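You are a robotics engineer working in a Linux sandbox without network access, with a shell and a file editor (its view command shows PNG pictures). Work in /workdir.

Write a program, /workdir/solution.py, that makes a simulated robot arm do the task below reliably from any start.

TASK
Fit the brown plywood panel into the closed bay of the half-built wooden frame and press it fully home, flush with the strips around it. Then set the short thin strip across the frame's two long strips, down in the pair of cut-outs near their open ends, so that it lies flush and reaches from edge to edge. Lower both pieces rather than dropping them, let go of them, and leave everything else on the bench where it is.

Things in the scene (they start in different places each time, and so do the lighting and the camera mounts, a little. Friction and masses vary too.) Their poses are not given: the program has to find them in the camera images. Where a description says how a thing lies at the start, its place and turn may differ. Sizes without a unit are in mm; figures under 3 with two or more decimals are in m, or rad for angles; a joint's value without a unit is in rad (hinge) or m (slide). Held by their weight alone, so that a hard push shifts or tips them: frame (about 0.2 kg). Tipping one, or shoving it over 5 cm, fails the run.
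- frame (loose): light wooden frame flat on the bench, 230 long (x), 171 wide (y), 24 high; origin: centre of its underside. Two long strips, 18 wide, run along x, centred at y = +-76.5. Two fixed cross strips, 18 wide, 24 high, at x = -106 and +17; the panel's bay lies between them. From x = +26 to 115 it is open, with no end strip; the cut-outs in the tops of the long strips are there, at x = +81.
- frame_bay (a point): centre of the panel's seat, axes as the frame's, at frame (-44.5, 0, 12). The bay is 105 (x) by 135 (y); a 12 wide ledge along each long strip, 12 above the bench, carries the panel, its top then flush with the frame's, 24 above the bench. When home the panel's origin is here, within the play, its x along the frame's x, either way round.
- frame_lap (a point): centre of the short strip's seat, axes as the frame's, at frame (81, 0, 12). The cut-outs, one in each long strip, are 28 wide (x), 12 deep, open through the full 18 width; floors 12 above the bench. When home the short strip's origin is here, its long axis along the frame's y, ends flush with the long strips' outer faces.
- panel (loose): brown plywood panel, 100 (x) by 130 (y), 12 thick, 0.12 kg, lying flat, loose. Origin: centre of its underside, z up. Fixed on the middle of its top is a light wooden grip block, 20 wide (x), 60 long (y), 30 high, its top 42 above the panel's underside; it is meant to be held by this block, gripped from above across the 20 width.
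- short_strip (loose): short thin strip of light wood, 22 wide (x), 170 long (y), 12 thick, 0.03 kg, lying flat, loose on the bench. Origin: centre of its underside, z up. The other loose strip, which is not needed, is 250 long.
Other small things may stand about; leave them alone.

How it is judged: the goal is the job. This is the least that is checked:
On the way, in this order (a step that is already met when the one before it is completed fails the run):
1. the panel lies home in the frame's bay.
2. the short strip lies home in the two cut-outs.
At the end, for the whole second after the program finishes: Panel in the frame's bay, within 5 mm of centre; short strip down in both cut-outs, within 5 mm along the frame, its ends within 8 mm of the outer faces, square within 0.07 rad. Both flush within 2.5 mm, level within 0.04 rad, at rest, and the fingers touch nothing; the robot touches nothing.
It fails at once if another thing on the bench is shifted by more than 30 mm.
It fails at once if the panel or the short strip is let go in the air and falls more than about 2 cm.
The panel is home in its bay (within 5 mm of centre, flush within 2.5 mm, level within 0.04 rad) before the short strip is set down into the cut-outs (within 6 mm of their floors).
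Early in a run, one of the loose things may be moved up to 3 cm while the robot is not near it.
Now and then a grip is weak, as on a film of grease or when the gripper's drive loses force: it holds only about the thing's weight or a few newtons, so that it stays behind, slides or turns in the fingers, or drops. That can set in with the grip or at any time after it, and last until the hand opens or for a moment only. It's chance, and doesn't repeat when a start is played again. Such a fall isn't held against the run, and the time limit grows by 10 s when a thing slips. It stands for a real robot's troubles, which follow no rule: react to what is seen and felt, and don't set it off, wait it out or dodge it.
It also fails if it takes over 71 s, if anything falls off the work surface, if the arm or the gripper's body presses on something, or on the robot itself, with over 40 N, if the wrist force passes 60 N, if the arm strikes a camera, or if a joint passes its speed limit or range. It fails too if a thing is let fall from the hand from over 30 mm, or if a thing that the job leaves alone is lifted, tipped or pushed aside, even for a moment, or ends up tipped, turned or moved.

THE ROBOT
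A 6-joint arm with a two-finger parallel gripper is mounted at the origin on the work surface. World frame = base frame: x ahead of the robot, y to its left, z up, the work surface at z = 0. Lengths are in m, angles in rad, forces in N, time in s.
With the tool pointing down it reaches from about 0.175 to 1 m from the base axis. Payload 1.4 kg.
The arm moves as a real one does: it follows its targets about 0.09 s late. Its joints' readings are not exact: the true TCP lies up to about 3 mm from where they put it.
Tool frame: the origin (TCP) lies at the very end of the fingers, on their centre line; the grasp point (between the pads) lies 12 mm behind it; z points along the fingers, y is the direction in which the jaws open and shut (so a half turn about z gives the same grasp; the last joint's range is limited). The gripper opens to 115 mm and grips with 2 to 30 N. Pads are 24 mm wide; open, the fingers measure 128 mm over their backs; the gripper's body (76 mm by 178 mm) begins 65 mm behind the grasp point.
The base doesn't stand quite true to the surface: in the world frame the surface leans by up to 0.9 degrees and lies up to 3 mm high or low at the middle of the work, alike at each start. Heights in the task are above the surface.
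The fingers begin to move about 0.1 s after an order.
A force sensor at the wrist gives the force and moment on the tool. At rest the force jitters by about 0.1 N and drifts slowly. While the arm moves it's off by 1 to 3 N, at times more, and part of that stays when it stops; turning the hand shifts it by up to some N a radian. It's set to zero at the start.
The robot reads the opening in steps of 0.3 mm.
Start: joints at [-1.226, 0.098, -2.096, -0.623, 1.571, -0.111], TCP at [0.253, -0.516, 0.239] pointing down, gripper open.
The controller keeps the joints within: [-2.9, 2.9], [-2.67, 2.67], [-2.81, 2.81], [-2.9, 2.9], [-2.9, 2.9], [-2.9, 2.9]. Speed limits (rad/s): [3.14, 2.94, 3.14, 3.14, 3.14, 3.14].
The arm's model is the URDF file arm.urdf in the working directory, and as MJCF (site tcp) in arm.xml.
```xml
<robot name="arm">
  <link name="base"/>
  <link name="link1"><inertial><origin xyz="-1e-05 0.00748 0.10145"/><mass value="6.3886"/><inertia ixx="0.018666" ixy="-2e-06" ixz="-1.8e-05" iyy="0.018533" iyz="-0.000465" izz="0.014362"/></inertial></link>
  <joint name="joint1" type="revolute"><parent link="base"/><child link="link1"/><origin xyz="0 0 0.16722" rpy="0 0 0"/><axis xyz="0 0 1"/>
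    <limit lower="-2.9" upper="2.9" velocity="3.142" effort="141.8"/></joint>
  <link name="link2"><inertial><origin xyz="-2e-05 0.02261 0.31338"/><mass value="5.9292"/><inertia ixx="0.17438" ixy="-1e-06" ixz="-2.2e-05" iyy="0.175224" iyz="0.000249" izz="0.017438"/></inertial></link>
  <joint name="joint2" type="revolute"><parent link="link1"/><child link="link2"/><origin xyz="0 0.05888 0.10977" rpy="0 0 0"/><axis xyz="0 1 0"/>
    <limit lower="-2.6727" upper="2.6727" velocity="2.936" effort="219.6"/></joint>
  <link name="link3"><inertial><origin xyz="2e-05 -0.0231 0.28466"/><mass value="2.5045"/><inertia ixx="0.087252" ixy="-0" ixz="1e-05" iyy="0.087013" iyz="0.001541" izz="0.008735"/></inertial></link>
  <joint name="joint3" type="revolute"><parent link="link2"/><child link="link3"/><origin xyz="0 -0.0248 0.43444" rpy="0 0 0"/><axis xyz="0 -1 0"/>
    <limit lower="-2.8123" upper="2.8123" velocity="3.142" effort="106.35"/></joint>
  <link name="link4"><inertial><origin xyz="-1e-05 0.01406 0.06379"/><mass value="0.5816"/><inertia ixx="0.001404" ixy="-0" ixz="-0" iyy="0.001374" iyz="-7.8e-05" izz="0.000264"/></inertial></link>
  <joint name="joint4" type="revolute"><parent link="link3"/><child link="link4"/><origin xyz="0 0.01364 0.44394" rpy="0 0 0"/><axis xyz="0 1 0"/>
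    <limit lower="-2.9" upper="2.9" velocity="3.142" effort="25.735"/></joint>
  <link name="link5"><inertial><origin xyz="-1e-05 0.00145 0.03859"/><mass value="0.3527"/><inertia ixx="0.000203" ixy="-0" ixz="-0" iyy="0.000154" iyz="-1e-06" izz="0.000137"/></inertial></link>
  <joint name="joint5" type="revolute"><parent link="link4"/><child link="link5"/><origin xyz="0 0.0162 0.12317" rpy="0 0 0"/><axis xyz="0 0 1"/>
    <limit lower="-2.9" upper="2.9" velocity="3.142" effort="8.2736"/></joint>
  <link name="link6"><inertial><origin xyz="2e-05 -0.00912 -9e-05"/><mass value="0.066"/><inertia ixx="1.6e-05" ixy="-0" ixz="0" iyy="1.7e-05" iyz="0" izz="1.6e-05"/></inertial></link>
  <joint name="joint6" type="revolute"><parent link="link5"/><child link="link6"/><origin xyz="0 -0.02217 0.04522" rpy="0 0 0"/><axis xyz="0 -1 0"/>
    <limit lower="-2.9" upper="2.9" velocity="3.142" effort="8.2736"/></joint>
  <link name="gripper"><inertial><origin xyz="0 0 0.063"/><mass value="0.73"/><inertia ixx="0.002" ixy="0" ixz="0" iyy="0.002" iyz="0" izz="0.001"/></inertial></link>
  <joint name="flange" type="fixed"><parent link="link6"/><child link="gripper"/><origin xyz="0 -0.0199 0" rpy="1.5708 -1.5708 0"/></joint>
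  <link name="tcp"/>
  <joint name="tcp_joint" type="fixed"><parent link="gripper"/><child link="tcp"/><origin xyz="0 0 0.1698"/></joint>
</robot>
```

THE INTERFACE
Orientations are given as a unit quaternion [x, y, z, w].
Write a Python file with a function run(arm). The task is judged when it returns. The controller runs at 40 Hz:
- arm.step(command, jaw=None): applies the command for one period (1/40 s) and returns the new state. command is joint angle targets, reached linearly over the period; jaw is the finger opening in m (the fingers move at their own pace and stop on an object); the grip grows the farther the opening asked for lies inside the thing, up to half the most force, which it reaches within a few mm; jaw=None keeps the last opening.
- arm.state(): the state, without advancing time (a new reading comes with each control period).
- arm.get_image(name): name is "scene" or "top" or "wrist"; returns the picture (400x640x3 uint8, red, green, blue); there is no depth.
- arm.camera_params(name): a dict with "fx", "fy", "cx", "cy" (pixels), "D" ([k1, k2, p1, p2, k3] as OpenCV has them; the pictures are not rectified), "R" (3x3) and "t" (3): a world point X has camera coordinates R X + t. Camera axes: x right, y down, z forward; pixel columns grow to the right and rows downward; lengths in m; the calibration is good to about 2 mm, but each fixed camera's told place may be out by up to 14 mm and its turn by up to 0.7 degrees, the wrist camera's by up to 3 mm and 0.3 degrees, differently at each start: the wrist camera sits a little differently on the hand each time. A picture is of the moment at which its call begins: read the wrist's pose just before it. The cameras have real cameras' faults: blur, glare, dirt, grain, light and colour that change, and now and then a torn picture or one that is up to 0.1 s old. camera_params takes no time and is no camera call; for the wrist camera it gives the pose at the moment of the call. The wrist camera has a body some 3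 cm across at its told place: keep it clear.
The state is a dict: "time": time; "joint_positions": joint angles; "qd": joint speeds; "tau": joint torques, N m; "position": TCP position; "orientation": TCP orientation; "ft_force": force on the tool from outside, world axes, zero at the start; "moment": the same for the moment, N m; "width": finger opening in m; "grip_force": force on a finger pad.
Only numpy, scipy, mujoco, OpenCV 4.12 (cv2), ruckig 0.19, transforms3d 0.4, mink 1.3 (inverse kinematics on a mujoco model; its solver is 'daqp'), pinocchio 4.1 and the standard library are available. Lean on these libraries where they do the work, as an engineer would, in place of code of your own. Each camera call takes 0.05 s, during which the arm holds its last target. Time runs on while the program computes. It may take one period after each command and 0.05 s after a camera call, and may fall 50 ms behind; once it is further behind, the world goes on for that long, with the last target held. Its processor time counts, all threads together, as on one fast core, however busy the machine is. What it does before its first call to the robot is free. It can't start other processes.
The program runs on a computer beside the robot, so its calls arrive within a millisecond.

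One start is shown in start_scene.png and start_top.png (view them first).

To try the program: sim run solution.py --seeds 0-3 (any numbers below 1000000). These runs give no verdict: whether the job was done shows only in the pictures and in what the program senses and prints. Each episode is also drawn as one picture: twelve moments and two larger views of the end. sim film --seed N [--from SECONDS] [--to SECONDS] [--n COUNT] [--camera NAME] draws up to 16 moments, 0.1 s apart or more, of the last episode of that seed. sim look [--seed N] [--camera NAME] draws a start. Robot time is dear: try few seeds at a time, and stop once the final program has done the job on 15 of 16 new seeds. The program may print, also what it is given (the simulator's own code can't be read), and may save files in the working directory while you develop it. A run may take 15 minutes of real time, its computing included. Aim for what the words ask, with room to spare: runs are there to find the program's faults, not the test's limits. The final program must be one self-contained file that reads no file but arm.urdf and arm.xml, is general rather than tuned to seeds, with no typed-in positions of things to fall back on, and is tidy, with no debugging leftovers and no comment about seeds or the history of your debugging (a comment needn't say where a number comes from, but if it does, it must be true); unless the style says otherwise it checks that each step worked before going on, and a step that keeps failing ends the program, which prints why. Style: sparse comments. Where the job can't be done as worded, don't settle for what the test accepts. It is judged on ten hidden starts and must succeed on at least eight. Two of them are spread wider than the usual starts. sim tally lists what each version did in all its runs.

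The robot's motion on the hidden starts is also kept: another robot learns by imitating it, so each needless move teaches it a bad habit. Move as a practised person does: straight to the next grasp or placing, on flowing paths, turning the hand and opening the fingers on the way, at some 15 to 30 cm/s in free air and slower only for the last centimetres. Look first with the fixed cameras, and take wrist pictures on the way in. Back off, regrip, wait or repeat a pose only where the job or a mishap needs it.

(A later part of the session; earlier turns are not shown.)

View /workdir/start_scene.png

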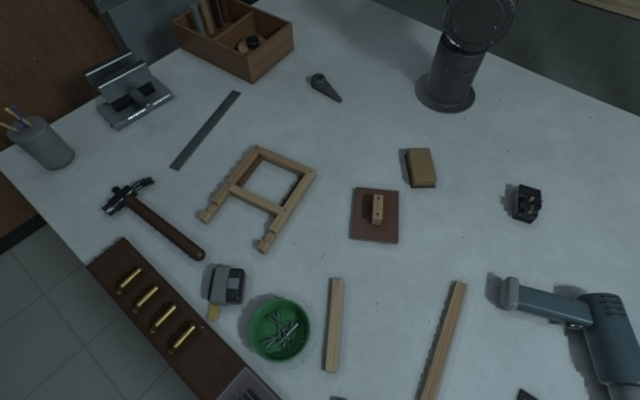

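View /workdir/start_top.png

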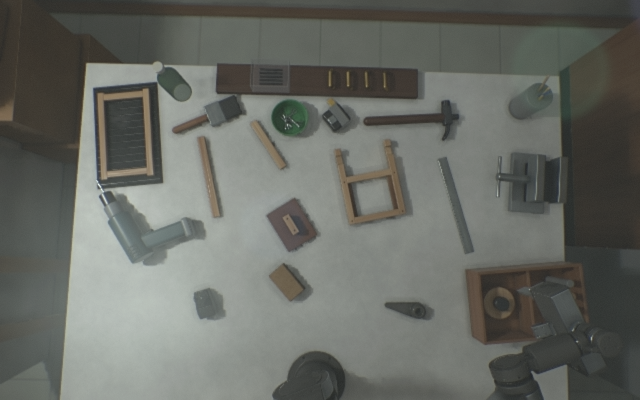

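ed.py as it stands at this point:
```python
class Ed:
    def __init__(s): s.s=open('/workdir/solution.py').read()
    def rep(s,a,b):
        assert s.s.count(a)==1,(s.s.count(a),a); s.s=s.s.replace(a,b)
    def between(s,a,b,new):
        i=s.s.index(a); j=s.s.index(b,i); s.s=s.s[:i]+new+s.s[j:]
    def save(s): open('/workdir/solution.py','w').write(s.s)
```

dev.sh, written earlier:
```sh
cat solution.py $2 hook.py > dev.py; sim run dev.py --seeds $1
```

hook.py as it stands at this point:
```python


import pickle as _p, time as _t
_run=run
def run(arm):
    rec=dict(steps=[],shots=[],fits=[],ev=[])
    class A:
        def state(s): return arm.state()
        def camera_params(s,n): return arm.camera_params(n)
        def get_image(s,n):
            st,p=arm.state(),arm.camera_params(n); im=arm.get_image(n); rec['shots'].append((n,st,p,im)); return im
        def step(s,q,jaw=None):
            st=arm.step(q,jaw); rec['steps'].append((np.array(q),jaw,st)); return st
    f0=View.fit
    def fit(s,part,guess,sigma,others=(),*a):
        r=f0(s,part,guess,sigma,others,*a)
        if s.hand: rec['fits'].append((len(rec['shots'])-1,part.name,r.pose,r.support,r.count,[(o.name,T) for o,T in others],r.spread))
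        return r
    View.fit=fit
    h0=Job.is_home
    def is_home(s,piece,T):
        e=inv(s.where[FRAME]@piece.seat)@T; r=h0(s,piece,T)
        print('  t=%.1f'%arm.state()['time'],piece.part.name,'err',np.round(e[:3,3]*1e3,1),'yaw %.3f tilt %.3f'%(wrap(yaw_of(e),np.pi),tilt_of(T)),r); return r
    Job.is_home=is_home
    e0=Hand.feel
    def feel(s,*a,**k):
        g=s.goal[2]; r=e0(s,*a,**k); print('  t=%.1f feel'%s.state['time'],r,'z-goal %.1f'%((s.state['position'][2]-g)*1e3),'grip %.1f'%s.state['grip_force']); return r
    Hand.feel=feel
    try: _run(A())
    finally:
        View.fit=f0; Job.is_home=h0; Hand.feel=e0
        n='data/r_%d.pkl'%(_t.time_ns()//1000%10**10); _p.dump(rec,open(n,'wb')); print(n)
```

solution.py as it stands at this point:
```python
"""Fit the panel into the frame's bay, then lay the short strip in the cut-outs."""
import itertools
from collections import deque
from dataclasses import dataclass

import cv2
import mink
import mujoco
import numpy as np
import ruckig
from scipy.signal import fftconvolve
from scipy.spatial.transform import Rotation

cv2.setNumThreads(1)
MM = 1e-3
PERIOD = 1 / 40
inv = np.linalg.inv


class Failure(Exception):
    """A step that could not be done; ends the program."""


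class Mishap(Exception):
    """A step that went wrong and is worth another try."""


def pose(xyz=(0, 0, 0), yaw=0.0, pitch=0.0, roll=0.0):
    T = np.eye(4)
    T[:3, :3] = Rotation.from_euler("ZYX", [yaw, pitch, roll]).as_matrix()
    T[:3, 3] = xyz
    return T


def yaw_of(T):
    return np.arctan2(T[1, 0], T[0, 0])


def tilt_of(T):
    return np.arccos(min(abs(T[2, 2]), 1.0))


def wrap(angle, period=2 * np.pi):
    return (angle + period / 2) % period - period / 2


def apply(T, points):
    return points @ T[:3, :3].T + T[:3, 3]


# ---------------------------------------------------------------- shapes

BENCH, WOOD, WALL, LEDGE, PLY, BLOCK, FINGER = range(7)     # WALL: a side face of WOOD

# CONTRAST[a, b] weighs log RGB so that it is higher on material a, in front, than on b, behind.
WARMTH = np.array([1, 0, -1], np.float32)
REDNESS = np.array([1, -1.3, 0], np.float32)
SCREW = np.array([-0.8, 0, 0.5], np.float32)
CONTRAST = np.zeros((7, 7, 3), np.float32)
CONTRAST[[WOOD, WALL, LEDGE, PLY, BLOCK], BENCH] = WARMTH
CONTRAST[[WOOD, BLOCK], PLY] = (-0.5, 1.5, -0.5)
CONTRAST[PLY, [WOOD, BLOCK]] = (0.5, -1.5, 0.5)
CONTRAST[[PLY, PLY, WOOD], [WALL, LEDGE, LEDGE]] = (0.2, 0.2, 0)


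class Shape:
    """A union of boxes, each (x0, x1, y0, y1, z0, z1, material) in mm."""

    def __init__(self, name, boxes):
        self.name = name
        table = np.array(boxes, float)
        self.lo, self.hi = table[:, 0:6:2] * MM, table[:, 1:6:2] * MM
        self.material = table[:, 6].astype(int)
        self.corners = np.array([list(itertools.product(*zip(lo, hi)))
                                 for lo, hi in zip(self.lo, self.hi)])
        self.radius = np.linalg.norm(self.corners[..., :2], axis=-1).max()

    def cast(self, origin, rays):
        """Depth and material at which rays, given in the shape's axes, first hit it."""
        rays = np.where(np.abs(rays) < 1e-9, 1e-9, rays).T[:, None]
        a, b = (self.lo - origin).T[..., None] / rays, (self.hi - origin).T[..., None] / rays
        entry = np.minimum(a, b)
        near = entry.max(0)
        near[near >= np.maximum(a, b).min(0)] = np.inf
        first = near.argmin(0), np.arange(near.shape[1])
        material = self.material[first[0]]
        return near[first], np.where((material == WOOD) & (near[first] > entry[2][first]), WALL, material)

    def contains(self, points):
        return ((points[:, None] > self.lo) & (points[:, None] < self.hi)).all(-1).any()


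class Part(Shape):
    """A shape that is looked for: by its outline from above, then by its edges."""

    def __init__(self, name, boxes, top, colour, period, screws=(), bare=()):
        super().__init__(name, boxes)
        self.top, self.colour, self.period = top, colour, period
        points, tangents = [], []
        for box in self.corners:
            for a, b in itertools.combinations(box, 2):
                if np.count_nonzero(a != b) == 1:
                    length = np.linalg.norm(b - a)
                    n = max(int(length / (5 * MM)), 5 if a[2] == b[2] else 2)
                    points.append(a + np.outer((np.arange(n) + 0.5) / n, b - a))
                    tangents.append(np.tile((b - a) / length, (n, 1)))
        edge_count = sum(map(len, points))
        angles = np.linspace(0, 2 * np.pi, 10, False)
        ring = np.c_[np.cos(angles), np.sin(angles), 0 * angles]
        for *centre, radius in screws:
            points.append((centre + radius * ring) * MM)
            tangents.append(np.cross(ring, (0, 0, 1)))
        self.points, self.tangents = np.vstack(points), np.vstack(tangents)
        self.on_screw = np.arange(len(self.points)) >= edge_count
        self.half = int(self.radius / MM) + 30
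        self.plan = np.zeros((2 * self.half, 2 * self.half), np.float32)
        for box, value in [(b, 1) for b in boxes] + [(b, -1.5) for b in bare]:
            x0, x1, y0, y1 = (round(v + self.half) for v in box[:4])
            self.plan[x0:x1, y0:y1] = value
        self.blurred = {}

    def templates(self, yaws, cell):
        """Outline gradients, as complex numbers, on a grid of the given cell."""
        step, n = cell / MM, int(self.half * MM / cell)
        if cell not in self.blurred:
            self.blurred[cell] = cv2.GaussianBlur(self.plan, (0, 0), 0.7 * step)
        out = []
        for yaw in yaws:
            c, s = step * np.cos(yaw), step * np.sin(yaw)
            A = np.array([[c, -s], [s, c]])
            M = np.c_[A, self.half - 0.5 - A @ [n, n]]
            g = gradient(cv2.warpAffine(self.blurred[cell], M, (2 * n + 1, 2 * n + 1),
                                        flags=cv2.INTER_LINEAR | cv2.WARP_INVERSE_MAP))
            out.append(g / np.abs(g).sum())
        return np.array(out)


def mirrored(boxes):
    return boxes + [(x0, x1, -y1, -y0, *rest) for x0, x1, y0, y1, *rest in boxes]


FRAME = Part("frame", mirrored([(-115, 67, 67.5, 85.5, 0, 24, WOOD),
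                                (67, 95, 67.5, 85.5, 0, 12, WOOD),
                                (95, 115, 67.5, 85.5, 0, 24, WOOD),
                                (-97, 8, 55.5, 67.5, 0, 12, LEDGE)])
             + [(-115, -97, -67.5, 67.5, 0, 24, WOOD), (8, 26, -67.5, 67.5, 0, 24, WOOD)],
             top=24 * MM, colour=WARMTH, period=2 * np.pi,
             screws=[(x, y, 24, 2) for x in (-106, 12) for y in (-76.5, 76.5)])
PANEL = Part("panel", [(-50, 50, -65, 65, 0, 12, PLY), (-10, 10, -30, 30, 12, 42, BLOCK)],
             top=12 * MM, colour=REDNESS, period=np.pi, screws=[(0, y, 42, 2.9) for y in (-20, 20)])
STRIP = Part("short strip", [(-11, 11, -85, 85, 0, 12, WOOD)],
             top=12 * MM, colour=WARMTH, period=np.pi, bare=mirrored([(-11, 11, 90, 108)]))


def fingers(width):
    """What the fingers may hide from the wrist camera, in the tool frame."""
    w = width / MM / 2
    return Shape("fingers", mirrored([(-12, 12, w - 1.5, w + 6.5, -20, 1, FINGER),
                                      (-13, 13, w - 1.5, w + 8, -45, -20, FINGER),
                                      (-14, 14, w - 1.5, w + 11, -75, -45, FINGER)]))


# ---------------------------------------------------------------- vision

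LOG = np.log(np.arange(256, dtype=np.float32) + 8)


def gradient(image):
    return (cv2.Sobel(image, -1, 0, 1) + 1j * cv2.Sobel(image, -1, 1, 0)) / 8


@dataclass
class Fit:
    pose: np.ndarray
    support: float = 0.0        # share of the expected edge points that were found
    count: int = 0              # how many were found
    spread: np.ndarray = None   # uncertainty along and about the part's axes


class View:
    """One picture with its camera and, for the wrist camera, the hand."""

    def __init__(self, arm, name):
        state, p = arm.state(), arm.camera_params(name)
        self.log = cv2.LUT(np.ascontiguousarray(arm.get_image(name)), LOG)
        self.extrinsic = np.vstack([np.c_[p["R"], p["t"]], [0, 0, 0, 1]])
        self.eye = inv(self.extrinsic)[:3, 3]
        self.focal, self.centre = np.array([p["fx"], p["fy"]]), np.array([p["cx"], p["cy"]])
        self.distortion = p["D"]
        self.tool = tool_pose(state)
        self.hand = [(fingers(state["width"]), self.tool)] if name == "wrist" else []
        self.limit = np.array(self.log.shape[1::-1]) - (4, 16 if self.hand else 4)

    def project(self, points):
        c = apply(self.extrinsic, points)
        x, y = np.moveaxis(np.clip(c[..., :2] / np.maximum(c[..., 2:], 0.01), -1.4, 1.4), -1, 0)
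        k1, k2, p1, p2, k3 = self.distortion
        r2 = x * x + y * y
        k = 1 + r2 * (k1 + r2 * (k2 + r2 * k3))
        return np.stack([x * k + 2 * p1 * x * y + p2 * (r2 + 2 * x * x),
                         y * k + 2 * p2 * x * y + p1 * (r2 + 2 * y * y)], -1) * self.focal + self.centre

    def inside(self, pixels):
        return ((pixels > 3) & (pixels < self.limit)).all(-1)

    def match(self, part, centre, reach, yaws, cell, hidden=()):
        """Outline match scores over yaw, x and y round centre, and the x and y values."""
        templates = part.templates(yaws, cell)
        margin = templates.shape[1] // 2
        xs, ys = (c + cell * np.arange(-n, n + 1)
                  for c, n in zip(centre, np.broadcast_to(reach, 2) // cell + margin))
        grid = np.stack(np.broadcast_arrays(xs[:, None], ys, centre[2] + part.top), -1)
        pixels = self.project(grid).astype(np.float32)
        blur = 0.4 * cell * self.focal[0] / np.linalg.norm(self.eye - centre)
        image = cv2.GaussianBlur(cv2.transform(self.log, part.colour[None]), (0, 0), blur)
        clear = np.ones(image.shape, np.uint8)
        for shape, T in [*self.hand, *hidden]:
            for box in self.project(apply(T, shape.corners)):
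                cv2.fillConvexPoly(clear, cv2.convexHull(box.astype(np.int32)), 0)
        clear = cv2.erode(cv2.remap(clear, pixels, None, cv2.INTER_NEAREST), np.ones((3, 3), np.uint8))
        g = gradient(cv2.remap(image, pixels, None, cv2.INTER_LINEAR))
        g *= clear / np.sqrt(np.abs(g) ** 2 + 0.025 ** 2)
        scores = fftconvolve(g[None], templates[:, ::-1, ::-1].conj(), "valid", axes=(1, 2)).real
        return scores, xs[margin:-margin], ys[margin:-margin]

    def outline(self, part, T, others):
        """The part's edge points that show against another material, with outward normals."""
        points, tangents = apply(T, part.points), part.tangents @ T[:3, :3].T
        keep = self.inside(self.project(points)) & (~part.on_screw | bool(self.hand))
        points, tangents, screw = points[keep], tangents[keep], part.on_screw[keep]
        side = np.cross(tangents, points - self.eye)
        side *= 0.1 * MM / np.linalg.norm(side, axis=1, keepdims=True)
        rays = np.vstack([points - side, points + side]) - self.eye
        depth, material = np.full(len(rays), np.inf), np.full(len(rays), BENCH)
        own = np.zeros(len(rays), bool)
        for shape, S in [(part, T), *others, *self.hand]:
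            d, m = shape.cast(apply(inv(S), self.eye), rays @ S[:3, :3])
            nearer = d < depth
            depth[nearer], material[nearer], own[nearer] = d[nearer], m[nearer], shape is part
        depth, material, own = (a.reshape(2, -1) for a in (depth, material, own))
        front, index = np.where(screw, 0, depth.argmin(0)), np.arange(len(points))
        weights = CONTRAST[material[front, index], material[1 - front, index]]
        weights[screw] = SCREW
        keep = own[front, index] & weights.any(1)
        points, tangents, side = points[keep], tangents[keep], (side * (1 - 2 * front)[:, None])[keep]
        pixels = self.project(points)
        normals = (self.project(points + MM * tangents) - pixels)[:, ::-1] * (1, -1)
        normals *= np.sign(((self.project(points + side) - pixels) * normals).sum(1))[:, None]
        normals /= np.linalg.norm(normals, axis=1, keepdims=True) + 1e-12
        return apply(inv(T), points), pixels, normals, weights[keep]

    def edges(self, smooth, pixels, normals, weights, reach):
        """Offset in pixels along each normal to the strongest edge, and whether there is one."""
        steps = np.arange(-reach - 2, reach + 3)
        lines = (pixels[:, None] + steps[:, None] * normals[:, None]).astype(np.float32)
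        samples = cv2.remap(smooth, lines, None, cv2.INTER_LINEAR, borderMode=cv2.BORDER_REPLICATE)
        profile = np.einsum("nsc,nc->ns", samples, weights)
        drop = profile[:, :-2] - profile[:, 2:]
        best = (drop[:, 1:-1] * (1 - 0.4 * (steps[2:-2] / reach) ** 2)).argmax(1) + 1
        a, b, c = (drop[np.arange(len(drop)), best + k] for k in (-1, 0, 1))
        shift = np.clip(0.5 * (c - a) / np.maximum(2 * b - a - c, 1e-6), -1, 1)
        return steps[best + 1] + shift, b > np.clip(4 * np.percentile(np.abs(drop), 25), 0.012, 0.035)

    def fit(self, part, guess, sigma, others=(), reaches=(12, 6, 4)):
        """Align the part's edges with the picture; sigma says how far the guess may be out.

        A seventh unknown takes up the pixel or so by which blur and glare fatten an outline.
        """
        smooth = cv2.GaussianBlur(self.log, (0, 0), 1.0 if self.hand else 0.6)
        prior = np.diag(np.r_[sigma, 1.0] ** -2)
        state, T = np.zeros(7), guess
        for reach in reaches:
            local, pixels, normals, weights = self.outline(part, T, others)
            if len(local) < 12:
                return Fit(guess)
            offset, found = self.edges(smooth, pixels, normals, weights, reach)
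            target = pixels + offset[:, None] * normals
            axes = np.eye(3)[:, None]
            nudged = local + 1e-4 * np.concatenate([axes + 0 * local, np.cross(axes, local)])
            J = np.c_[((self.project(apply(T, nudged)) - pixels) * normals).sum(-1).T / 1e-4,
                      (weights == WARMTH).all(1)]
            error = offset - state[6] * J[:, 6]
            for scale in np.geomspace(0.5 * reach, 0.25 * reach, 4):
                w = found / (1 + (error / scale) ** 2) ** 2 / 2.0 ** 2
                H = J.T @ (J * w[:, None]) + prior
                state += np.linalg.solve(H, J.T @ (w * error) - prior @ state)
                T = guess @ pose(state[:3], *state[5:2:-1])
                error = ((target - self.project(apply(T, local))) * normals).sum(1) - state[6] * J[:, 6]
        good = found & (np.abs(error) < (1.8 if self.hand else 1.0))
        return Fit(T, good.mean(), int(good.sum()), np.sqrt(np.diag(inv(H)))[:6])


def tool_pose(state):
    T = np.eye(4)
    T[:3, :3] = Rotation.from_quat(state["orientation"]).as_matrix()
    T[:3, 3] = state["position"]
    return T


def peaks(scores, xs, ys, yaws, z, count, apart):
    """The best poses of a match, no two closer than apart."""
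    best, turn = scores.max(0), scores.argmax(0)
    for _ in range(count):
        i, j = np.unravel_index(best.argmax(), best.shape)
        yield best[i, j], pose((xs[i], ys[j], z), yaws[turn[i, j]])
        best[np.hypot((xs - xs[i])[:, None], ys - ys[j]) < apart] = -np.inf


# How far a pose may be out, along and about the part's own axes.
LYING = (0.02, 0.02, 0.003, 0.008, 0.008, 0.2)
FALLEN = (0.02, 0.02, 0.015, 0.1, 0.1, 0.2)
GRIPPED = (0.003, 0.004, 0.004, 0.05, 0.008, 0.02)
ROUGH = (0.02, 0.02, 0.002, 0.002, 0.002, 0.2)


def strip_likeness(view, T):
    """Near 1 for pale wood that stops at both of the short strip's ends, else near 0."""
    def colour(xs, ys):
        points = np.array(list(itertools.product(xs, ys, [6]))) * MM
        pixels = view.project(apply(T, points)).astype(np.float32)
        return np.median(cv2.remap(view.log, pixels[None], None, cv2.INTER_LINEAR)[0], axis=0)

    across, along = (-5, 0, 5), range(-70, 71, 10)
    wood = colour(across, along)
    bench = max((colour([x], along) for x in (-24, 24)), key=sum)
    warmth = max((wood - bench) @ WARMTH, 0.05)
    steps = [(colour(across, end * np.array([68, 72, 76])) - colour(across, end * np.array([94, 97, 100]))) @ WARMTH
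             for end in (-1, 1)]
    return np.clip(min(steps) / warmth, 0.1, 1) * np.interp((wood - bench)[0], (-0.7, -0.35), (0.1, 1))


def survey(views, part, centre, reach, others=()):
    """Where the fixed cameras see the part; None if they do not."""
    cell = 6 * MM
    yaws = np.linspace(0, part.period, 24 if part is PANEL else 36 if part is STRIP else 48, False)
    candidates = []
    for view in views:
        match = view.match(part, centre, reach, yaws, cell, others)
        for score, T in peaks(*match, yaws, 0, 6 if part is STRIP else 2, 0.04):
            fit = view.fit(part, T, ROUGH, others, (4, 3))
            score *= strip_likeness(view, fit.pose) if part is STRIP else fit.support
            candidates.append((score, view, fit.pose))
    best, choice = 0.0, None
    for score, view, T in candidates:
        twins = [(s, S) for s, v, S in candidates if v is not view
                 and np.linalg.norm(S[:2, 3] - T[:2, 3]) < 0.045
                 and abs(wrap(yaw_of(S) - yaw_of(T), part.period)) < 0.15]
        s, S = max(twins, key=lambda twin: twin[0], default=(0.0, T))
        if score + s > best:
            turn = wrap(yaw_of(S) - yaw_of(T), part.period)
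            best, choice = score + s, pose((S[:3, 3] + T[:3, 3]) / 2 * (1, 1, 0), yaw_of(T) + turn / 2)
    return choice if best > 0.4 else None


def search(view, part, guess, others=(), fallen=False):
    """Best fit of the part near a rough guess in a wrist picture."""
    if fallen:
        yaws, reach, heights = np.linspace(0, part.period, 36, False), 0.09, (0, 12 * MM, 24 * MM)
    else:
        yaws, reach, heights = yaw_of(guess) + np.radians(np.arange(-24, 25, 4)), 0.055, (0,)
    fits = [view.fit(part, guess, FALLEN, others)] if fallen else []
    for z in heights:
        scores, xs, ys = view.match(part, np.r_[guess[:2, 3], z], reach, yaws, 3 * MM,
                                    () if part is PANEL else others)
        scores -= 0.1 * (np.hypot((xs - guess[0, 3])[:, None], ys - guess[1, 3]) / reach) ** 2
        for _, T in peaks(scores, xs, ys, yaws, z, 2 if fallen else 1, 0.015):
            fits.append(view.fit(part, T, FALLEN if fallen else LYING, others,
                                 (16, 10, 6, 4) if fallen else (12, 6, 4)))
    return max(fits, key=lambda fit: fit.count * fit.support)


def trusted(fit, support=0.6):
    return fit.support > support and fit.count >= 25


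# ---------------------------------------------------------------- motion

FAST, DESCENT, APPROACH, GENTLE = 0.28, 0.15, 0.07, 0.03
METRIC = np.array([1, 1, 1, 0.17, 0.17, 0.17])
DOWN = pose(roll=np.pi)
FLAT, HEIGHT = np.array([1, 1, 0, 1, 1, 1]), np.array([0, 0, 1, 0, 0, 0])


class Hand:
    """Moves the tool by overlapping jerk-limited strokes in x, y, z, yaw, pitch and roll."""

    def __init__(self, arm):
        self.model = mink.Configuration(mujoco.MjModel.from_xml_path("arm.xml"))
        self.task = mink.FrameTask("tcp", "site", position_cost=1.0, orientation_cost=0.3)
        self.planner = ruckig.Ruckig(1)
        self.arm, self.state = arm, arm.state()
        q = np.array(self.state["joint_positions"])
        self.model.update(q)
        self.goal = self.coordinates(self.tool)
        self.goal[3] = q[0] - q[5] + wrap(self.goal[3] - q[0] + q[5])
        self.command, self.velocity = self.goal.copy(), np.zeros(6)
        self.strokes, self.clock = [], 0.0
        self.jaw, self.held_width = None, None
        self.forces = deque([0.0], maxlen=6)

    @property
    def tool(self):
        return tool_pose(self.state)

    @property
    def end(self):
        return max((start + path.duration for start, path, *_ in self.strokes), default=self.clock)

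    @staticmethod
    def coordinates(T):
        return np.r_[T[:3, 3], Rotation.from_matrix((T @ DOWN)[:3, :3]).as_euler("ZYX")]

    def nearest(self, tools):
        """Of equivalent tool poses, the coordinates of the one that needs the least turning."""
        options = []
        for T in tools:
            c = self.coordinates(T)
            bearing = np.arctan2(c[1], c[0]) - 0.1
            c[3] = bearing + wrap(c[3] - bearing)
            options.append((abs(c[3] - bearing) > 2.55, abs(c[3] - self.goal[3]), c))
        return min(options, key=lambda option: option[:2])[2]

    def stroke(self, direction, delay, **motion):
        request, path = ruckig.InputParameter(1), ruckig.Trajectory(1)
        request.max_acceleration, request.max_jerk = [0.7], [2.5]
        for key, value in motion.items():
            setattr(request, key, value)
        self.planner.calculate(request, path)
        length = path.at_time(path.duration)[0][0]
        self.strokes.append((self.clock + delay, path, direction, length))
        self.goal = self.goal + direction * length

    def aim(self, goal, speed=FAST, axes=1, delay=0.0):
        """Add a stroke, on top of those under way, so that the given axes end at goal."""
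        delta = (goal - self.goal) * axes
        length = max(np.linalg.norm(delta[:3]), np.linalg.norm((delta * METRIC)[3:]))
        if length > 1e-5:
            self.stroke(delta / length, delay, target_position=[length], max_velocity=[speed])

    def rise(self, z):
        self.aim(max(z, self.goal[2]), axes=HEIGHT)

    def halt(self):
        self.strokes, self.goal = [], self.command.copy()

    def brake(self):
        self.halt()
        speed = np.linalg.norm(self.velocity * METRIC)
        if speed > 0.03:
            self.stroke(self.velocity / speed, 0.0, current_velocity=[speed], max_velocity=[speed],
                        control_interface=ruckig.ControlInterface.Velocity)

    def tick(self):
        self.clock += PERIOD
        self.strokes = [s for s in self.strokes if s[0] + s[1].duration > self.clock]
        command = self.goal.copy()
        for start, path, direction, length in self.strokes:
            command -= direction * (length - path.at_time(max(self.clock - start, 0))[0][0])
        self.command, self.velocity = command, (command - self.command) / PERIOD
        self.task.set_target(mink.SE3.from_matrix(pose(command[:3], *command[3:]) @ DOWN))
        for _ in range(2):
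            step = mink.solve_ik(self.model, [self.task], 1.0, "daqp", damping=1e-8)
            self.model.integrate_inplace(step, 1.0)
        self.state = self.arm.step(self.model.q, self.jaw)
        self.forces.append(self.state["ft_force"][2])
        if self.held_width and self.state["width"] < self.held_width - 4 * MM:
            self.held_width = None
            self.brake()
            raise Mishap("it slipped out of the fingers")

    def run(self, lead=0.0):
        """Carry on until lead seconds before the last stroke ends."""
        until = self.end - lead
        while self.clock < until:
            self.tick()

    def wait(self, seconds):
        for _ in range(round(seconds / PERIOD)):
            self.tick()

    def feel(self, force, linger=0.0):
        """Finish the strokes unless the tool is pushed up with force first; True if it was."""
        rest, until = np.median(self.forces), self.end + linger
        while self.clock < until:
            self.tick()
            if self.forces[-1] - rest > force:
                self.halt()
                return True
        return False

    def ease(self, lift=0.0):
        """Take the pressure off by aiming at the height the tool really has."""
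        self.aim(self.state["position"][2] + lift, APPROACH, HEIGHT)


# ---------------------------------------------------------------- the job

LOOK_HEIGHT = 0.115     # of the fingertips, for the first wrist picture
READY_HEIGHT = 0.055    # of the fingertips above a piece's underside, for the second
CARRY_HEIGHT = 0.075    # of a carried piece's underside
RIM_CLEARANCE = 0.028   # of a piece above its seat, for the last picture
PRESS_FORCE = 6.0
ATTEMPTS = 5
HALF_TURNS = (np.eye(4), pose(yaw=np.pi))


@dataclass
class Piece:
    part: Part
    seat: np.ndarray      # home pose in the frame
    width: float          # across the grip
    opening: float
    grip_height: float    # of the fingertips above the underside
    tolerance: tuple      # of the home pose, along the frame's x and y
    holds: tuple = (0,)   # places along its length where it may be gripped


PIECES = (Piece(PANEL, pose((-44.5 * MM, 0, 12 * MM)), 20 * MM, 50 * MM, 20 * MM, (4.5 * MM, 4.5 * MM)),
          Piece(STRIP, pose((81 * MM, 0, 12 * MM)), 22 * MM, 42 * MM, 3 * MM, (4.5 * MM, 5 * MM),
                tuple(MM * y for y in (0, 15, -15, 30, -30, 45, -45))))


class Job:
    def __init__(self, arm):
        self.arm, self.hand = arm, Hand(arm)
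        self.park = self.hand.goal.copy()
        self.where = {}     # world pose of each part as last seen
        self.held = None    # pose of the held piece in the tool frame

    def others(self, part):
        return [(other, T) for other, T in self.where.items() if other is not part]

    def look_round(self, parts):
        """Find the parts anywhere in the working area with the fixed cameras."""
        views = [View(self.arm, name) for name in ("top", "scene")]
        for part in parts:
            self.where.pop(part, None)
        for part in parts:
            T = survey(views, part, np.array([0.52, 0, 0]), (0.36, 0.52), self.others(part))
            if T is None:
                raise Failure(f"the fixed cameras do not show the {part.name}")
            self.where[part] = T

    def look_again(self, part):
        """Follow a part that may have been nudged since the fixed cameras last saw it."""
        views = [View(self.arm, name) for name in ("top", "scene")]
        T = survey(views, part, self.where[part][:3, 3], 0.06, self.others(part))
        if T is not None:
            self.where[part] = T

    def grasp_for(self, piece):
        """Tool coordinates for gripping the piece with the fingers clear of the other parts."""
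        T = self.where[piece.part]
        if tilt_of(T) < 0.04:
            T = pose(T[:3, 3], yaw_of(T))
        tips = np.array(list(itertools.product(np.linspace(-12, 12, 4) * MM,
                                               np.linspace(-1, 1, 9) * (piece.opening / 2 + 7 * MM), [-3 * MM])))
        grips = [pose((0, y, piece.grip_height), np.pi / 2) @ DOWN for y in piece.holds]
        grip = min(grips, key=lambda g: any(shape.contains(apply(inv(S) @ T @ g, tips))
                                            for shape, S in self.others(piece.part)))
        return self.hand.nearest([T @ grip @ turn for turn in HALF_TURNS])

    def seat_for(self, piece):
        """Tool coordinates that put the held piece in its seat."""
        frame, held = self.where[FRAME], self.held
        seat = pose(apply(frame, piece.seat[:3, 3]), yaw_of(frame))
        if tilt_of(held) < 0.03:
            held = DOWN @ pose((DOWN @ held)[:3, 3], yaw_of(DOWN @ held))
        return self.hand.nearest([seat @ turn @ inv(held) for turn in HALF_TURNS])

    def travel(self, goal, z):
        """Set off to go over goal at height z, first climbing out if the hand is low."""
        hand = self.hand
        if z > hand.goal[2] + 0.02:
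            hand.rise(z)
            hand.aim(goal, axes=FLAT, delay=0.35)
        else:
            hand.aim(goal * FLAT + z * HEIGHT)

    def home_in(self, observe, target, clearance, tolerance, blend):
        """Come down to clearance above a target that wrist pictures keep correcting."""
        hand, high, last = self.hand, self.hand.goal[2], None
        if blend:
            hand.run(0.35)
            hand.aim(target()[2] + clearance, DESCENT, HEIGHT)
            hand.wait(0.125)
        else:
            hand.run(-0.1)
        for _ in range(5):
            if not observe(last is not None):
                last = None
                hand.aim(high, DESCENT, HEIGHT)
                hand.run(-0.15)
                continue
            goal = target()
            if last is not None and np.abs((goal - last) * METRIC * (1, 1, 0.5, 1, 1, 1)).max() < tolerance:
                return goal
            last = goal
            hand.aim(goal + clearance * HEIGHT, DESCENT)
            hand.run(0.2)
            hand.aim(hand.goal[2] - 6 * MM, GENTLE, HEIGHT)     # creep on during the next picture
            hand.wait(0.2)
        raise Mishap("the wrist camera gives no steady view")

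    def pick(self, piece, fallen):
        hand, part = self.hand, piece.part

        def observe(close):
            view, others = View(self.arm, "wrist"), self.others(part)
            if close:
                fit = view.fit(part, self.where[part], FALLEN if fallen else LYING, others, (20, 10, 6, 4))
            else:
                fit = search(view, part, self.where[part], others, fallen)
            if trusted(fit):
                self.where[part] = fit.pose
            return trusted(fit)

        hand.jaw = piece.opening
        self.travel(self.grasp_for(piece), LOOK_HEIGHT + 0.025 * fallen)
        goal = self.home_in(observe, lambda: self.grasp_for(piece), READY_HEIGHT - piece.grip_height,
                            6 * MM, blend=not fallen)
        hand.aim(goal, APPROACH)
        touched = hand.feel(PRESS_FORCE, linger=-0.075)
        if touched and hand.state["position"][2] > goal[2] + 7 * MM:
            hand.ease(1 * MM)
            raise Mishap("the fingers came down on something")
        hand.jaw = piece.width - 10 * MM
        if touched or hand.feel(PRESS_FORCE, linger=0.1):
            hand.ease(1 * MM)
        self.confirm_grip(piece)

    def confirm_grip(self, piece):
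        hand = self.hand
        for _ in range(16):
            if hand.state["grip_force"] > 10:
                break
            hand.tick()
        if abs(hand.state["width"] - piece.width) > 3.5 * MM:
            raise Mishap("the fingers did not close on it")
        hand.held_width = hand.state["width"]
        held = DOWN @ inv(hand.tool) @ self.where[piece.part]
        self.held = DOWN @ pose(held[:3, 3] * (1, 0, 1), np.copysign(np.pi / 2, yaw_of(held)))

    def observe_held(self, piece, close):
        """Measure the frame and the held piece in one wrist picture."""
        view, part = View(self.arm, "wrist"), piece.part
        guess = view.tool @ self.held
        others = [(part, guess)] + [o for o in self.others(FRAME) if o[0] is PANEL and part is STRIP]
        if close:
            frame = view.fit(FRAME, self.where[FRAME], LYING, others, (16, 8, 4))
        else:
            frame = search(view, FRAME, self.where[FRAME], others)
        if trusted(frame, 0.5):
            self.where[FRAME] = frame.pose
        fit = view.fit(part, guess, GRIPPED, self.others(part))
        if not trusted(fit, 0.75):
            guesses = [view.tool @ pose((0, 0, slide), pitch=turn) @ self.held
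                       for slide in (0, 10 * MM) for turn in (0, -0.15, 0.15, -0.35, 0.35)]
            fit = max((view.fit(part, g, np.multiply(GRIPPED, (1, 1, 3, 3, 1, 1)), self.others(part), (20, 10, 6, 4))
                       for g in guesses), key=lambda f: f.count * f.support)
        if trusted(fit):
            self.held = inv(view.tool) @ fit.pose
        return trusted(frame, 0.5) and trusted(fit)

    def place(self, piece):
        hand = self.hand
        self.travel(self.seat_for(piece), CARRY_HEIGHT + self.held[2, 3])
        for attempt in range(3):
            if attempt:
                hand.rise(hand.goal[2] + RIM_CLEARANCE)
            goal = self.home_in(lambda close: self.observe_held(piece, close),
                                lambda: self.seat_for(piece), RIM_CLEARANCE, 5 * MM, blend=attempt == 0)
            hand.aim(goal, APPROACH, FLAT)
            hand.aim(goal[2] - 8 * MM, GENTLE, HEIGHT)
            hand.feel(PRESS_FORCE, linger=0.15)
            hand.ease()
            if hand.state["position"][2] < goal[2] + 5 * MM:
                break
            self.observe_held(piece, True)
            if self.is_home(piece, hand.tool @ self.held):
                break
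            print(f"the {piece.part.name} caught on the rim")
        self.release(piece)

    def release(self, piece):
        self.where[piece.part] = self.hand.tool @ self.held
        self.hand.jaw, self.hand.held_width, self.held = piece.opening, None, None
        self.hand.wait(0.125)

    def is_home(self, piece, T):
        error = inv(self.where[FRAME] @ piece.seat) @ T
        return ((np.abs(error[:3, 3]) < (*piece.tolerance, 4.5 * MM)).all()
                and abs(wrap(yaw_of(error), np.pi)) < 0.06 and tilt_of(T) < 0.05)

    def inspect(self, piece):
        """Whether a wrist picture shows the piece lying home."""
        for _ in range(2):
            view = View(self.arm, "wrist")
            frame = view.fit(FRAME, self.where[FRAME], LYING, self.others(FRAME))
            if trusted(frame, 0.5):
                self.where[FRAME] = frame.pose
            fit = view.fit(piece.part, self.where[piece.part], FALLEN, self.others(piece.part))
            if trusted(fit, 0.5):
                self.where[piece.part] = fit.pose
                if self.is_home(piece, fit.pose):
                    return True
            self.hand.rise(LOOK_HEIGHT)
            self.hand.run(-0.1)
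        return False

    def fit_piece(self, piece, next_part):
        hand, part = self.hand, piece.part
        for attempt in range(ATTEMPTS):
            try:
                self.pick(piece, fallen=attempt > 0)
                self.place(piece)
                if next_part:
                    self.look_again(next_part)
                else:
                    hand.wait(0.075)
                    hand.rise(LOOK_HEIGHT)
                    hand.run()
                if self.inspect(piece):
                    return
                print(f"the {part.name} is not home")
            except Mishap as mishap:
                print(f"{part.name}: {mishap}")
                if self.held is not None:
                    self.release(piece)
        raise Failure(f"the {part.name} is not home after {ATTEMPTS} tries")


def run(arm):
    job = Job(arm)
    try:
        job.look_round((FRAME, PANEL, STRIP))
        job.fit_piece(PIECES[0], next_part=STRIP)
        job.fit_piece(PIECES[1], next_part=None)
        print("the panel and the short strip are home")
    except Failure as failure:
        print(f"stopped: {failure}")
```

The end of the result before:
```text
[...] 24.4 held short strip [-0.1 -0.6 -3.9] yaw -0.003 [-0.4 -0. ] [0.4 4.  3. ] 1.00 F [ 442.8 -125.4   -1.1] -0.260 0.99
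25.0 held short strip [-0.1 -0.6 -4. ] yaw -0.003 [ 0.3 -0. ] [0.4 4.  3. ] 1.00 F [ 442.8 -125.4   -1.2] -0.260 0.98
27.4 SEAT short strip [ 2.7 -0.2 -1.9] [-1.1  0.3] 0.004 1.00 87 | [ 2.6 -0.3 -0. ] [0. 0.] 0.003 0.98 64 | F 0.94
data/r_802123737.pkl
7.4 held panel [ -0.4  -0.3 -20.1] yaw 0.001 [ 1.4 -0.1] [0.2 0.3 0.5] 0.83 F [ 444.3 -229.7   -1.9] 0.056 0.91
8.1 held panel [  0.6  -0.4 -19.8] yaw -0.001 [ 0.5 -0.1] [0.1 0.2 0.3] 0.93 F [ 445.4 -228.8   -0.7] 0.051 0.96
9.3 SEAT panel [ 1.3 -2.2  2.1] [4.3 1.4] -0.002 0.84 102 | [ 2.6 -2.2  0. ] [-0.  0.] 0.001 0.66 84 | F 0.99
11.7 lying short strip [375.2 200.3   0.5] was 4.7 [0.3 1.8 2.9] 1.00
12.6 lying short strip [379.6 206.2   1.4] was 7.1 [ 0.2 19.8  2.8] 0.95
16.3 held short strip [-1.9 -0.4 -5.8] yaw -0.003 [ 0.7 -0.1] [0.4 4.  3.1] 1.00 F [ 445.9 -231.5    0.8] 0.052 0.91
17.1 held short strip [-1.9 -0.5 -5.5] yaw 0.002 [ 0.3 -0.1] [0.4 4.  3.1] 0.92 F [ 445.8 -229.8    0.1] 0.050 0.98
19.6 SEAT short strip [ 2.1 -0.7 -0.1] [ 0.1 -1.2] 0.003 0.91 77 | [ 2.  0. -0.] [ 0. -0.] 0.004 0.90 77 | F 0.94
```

```bash
cd /workdir; python - <<'E'
from ed import Ed
e=Ed(); rep=e.rep; between=e.between
rep("length / (5 * MM)","length / (4 * MM)")
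rep("GRIPPED = (0.003, 0.004, 0.004, 0.05, 0.008, 0.02)\n","GRIPPED = (0.003, 0.002, 0.004, 0.05, 0.008, 0.02)\nSHIFTED = (0.003, 0.005, 0.01, 0.15, 0.008, 0.02)\nSEATED = (0.004, 0.008, 0.0005, 0.003, 0.003, 0.03)\n")
between("def search(","# ---------------------------------------------------------------- motion",'''def best_of(fits, enough=0.8):
    """The first of a lazy series of fits that is clearly right, or else the best."""
    tried = []
    for fit in fits:
        if fit.trusted(enough):
            return fit
        tried.append(fit)
    return max(tried, key=lambda fit: fit.count * fit.support)


def search(view, part, guess, others, close=False, fallen=False):
    """Best fit of the part near a guess in a wrist picture."""
    sigma = FALLEN if fallen else LYING
    yaws = yaw_of(guess) + np.radians(np.arange(-24, 25, 4))
    reach, heights = 0.03 if close else 0.06, [guess[2, 3]]
    if fallen and not close:
        yaws, reach, heights = np.linspace(0, part.period, 36, False), 0.1, (0, 12 * MM, 24 * MM)

    def fits():
        if close:
            yield view.fit(part, guess, sigma, others)
        for z in heights:
            scores, xs, ys = view.match(part, np.r_[guess[:2, 3], z], reach, yaws, 3 * MM,
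                                        () if part is PANEL else others)
            scores -= 0.08 * (np.hypot((xs - guess[0, 3])[:, None], ys - guess[1, 3]) / reach) ** 2
            for _, T in peaks(scores, xs, ys, yaws, z, 2 if close else 3, 0.012):
                yield view.fit(part, T, sigma, others, (20, 12, 6, 4) if fallen else (12, 6, 4))

    return best_of(fits(), 0.85 if close else 1.0 if fallen else 0.7)


''')
rep('''about the part's axes
''','''about the part's axes

    def trusted(self, support=0.6):
        return self.support > support and self.count >= 20
''')
rep("FAST, DESCENT, APPROACH, GENTLE = 0.28, 0.15, 0.07, 0.03","FAST, DESCENT, APPROACH, GENTLE, CREEP = 0.28, 0.15, 0.11, 0.035, 0.016")
rep("        self.forces = deque([0.0], maxlen=6)\n","        self.forces, self.rest = deque([0.0], maxlen=6), 0.0\n")
rep("    def halt(self):\n        self.strokes, self.goal = [], self.command.copy()\n\n    def brake(self):\n        self.halt()\n",'''    def sink(self, goal, speed, beyond=0.0):
        """Line up with goal and go down to it and beyond, the last millimetres slowly."""
        self.rest = np.median(self.forces)
        self.aim(goal, axes=FLAT)
        self.aim(min(goal[2] + 6 * MM, self.goal[2]), speed, HEIGHT, delay=max(self.end - self.clock - 0.3, 0))
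        self.aim(goal[2] - beyond, CREEP, HEIGHT, delay=max(self.end - self.clock - 0.3, 0))

    def stop(self, lift=0.0):
        """End a slow descent at the height the tool really has, which takes the pressure off."""
        self.strokes, self.goal = [], self.command.copy()
        self.goal[2] = self.tool[2, 3] + lift

    def brake(self):
        self.strokes, self.goal = [], self.command.copy()
''')
between("    def feel(","# ---------------------------------------------------------------- the job",'''    def feel(self, force, lead=-0.1):
        """Like run, but return True as soon as the tool is pushed up with force."""
        until = self.end - lead
        while self.clock < until:
            self.tick()
            if self.forces[-1] - self.rest > force:
                return True
        return False


''')
between("LOOK_HEIGHT =","class Job",'''LOOK_HEIGHT = 0.12      # of the fingertips, for the first wrist picture
CARRY_HEIGHT = 0.075    # of a carried piece's underside
SEAT_CLEARANCE = 0.028  # of a piece above its seat, for the last picture
TOUCH_FORCE, PRESS_FORCE = 2.0, 5.0
ATTEMPTS = 5
HALF_TURNS = (np.eye(4), pose(yaw=np.pi))


@dataclass
class Piece:
    part: Part
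    seat: np.ndarray      # home pose in the frame
    play: tuple           # about that pose, along the frame's x and y
    width: float          # across the grip
    opening: float
    grip_height: float    # of the fingertips above the underside
    clearance: float      # of the fingertips above the grip, for the last picture
    holds: tuple = (0,)   # places along its length where it may be gripped


PIECES = (Piece(PANEL, pose((-0.0445, 0, 0.012)), play=(0.0025, 0.0025), width=0.020, opening=0.050,
                grip_height=0.020, clearance=0.038),
          Piece(STRIP, pose((0.081, 0, 0.012)), play=(0.003, 0.003), width=0.022, opening=0.042,
                grip_height=0.002, clearance=0.070, holds=(0, 0.015, -0.015, 0.03, -0.03, 0.045, -0.045)))


''')
between("    def look_round(","    def look_again(",'''    def look_round(self, parts):
        """Find the parts anywhere in the working area with the fixed cameras."""
        for part in parts:
            self.where.pop(part, None)
        for _ in range(3):
            views = [View(self.arm, name) for name in ("top", "scene")]
            for part in parts:
                if part not in self.where:
                    T = survey(views, part, *WORK_AREA, self.others(part))
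                    if T is None:
                        break
                    self.where[part] = T
            else:
                return
        raise Failure(f"the fixed cameras do not show the {part.name}")

''')
rep("ATTEMPTS = 5\n","ATTEMPTS = 5\nWORK_AREA = np.array([0.52, 0, 0]), (0.36, 0.52)    # centre and half size\n")
rep("if tilt_of(held) < 0.03:","if tilt_of(held) < 0.05:")
rep('''class Mishap(Exception):
    """A step that went wrong and is worth another try."""
''','''class Mishap(Exception):
    """A step that went wrong and is worth another try."""


class Lost(Mishap):
    """The wrist camera does not show what it was sent to look at."""
''')
rep('raise Mishap("the wrist camera gives no steady view")','raise Lost("the wrist camera gives no steady view")')
between("    def pick(","def run(arm)",'''    def pick(self, piece, fallen):
        hand, part = self.hand, piece.part

        def observe(close):
            fit = search(View(self.arm, "wrist"), part, self.where[part], self.others(part), close, fallen)
            if fit.trusted():
                self.where[part] = fit.pose
            return fit.trusted() and (not close or fit.spread[1] < 5 * MM)

        hand.jaw = piece.opening
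        over = self.grasp_for(piece)
        if fallen:
            over[:2] += 0.03 * np.array([np.cos(over[3]), np.sin(over[3])])     # mid-picture
        self.travel(over, LOOK_HEIGHT + 0.025 * fallen)
        goal = self.home_in(observe, lambda: self.grasp_for(piece), piece.clearance, 6 * MM, blend=not fallen)
        hand.sink(goal, APPROACH)
        touched = hand.feel(PRESS_FORCE, lead=0.1)
        if touched and hand.tool[2, 3] > goal[2] + 8 * MM:
            hand.stop(1 * MM)
            raise Mishap("the fingers came down on something")
        hand.jaw = piece.width - 10 * MM
        if touched or hand.feel(PRESS_FORCE):
            hand.stop(1 * MM)
        self.confirm_grip(piece)

    def confirm_grip(self, piece):
        hand = self.hand
        for _ in range(16):
            before = hand.state["width"]
            hand.tick()
            if hand.state["grip_force"] > 1 and before - hand.state["width"] < 0.5 * MM:
                break
        if abs(hand.state["width"] - piece.width) > 3.5 * MM:
            raise Mishap("the fingers did not close on it")
        hand.held_width = hand.state["width"]
        held = DOWN @ inv(hand.tool) @ self.where[piece.part]
        self.held = DOWN @ pose(held[:3, 3] * (1, 0, 1), np.copysign(np.pi / 2, yaw_of(held)))

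    def observe_held(self, piece, close):
        """Measure the frame and the held piece in one wrist picture."""
        view, part = View(self.arm, "wrist"), piece.part
        self.where[part] = view.tool @ self.held
        frame = search(view, FRAME, self.where[FRAME], self.others(FRAME), close)
        if frame.trusted(0.55):
            self.where[FRAME] = frame.pose
        others = self.others(part)
        slips = (view.fit(part, view.tool @ pose((0, 0, slide), pitch=turn) @ self.held, SHIFTED, others,
                          (20, 10, 6, 4)) for turn in (0, -0.2, 0.2) for slide in (0, 10 * MM))
        fit = best_of(itertools.chain([view.fit(part, self.where[part], GRIPPED, others)], slips), 0.7)
        if fit.trusted():
            self.held = inv(view.tool) @ fit.pose
        return frame.trusted(0.55)

    def place(self, piece):
        """Lower the held piece into its seat and press it; True if it came to a firm stop there."""
        hand = self.hand
        self.travel(self.seat_for(piece), CARRY_HEIGHT + self.held[2, 3])
        for attempt in range(3):
            if attempt:
                print(f"the {piece.part.name} caught on the rim")
                hand.rise(hand.goal[2] + SEAT_CLEARANCE)
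            goal = self.home_in(lambda close: self.observe_held(piece, close),
                                lambda: self.seat_for(piece), SEAT_CLEARANCE, 5 * MM, blend=attempt == 0)
            hand.sink(goal, GENTLE, beyond=8 * MM)
            early = hand.feel(TOUCH_FORCE) and hand.tool[2, 3] > goal[2] + 6 * MM
            if not early:
                break
            hand.stop()
            self.observe_held(piece, close=True)
            if self.lines_up(piece, hand.tool @ self.held, slack=-0.5 * MM):
                hand.aim(goal[2] - 4 * MM, CREEP, HEIGHT)
                break
        first_touch = hand.tool[2, 3]
        firm = hand.feel(PRESS_FORCE)
        hand.wait(0.05)
        hand.stop()
        return firm and not early and first_touch - hand.tool[2, 3] < 3 * MM

    def release(self, piece):
        self.where[piece.part] = self.hand.tool @ self.held
        self.hand.jaw, self.hand.held_width, self.held = piece.opening, None, None
        self.hand.wait(0.125)

    def lines_up(self, piece, T, slack):
        """Whether the piece at T is within its play of the seat, seen from above."""
        error = inv(self.where[FRAME] @ piece.seat) @ T
        swing = piece.part.hi[0, 1] * abs(wrap(yaw_of(error), np.pi))
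        return (np.abs(error[:2, 3]) + (swing, 0) < np.add(piece.play, slack)).all()

    def looks_home(self, piece):
        view, part = View(self.arm, "wrist"), piece.part
        self.where[part] = self.where[FRAME] @ piece.seat
        frame = search(view, FRAME, self.where[FRAME], self.others(FRAME), close=True)
        if frame.trusted(0.55):
            self.where[FRAME] = frame.pose
        seat, others = self.where[FRAME] @ piece.seat, self.others(part)
        seated, free = (view.fit(part, seat, sigma, others) for sigma in (SEATED, FALLEN))
        self.where[part] = seated.pose
        raised = free.support > seated.support + 0.1 and (inv(seat) @ free.pose)[2, 3] > 4 * MM
        return seated.trusted() and not raised and self.lines_up(piece, seated.pose, slack=2 * MM)

    def inspect(self, piece, at_once):
        """Whether the piece lies home: from where the hand is if at_once, else from above."""
        if np.linalg.norm((self.where[piece.part] - self.where[FRAME] @ piece.seat)[:2, 3]) > 0.015:
            return False
        if at_once and self.looks_home(piece):
            return True
        self.hand.rise(LOOK_HEIGHT)
        self.hand.run()
        return self.looks_home(piece) or self.looks_home(piece)

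    def fit_piece(self, piece, next_part=None):
        hand, part = self.hand, piece.part
        fallen = False
        for _ in range(ATTEMPTS):
            pressed = lost = False
            try:
                self.pick(piece, fallen)
                pressed = self.place(piece)
            except Mishap as mishap:
                print(f"{part.name}: {mishap}")
                lost = isinstance(mishap, Lost)
                if hand.held_width:
                    self.set_down()
            if self.held is not None:
                self.release(piece)
            if next_part:
                self.look_again(next_part)
            if self.inspect(piece, at_once=pressed and next_part is not None):
                return
            print(f"the {part.name} is not home; trying again")
            self.where[part] = pose(self.where[part][:3, 3] * (1, 1, 0), yaw_of(self.where[part]))
            fallen = True
            if lost:
                self.travel(self.park, self.park[2])
                hand.run()
                self.look_round((FRAME, part))
        raise Failure(f"the {part.name} is not home after {ATTEMPTS} tries")

    def set_down(self):
        """Lower whatever is in the hand until it rests on something."""
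        hand = self.hand
        hand.run()
        hand.sink(hand.goal * FLAT + self.held[2, 3] * HEIGHT, GENTLE)
        try:
            hand.feel(TOUCH_FORCE)
            hand.stop()
        except Mishap:
            pass


''')
rep("job.fit_piece(PIECES[1], next_part=None)","job.fit_piece(PIECES[1])")
e.save()
h=open('hook.py').read()
a=h.index("    h0=Job.is_home"); b=h.index("    e0=Hand.feel")
h=h[:a]+'''    h0=Job.lines_up
    def lu(s,piece,T,slack):
        e=inv(s.where[FRAME]@piece.seat)@T; r=h0(s,piece,T,slack)
        print('  t=%.1f'%arm.state()['time'],piece.part.name,'err',np.round(e[:3,3]*1e3,1),'yaw %.3f'%(wrap(yaw_of(e),np.pi)),r,['%.2f'%f[3] for f in rec['fits'][-2:]]); return r
    Job.lines_up=lu
    s0=Hand.sink
    def sink(s,goal,*a,**k): s.dz=goal[2]; s0(s,goal,*a,**k)
    Hand.sink=sink
'''+h[b:]
h=h.replace("g=s.goal[2]; r=e0(s,*a,**k); print(","g=s.dz; r=e0(s,*a,**k); (r or s.held_width) and print(").replace("Job.is_home=h0","Job.lines_up=h0; Hand.sink=s0")
open('hook.py','w').write(h)
E
bash dev.sh 0-3
```

```text
seed 0: ran (22.28 s, 0.43 s of it while the program computed)
  peaks (forces smoothed over 0.04 s; joint_speed as a share of its limit): {'wrist_N': 11.37, 'joint_speed': 0.48}
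  printed:
      t=11.7 feel True z-goal 1.0 grip 15.0
      t=11.7 feel True z-goal 0.9 grip 15.0
      t=12.0 panel err [ 0.7 -0.4 -0.2] yaw 0.005 True ['0.86', '0.97']
      t=19.5 feel True z-goal -3.3 grip 15.0
      t=19.6 feel True z-goal -3.3 grip 15.0
      t=20.9 short strip err [ 2.2  0.4 -0. ] yaw -0.001 True ['0.65', '0.75']
    the panel and the short strip are home
    data/r_1192011180.pkl
seed 1: ran (22.04 s, 0.54 s of it while the program computed)
  peaks (forces smoothed over 0.04 s; joint_speed as a share of its limit): {'wrist_N': 12.95, 'joint_speed': 0.44}
  printed:
      t=9.9 feel True z-goal 0.2 grip 15.0
      t=9.9 feel True z-goal 0.0 grip 15.1
      t=10.2 panel err [ 1.4 -0.7 -0. ] yaw -0.001 True ['0.77', '0.84']
      t=19.4 feel True z-goal -3.6 grip 15.0
      t=19.4 feel True z-goal -3.9 grip 15.0
      t=20.7 short strip err [ 1.3  0.1 -0.1] yaw -0.002 True ['0.97', '0.97']
    the panel and the short strip are home
    data/r_1186583471.pkl
seed 2: ran (21.17 s, 0.42 s of it while the program computed)
  peaks (forces smoothed over 0.04 s; joint_speed as a share of its limit): {'wrist_N': 45.66, 'joint_speed': 0.24}
  printed:
      t=9.4 feel True z-goal 1.4 grip 15.0
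      t=9.4 feel True z-goal 1.0 grip 15.0
      t=9.8 panel err [ 1.6 -0.3  0.2] yaw -0.010 True ['0.75', '0.72']
      t=14.0 feel True z-goal 0.6 grip 17.2
      t=18.5 feel True z-goal -3.8 grip 15.0
      t=18.5 feel True z-goal -3.9 grip 15.0
      t=19.9 short strip err [ 1.1 -1.7 -0.1] yaw 0.004 True ['0.99', '1.00']
    the panel and the short strip are home
    data/r_1187929124.pkl
seed 3: ran (21.26 s, 0.43 s of it while the program computed)
  peaks (forces smoothed over 0.04 s; joint_speed as a share of its limit): {'wrist_N': 12.56, 'joint_speed': 0.53}
  printed:
      t=9.2 feel True z-goal 1.5 grip 15.0
      t=9.3 feel True z-goal 0.7 grip 15.0
      t=9.6 panel err [ 0.5 -0.8 -0.2] yaw 0.002 True ['0.92', '0.89']
      t=18.6 feel True z-goal -2.8 grip 15.0
      t=18.6 feel True z-goal -2.9 grip 15.1
      t=20.0 short strip err [1.8 0.  0. ] yaw -0.002 True ['0.91', '0.91']
    the panel and the short strip are home
    data/r_1185960895.pkl
seed 0 drawn, picture: /workdir/pics/film_24_0.png
seed 1 drawn, picture: /workdir/pics/film_24_1.png
seed 2 drawn, picture: /workdir/pics/film_24_2.png
seed 3 drawn, picture: /workdir/pics/film_24_3.png
4 run
```

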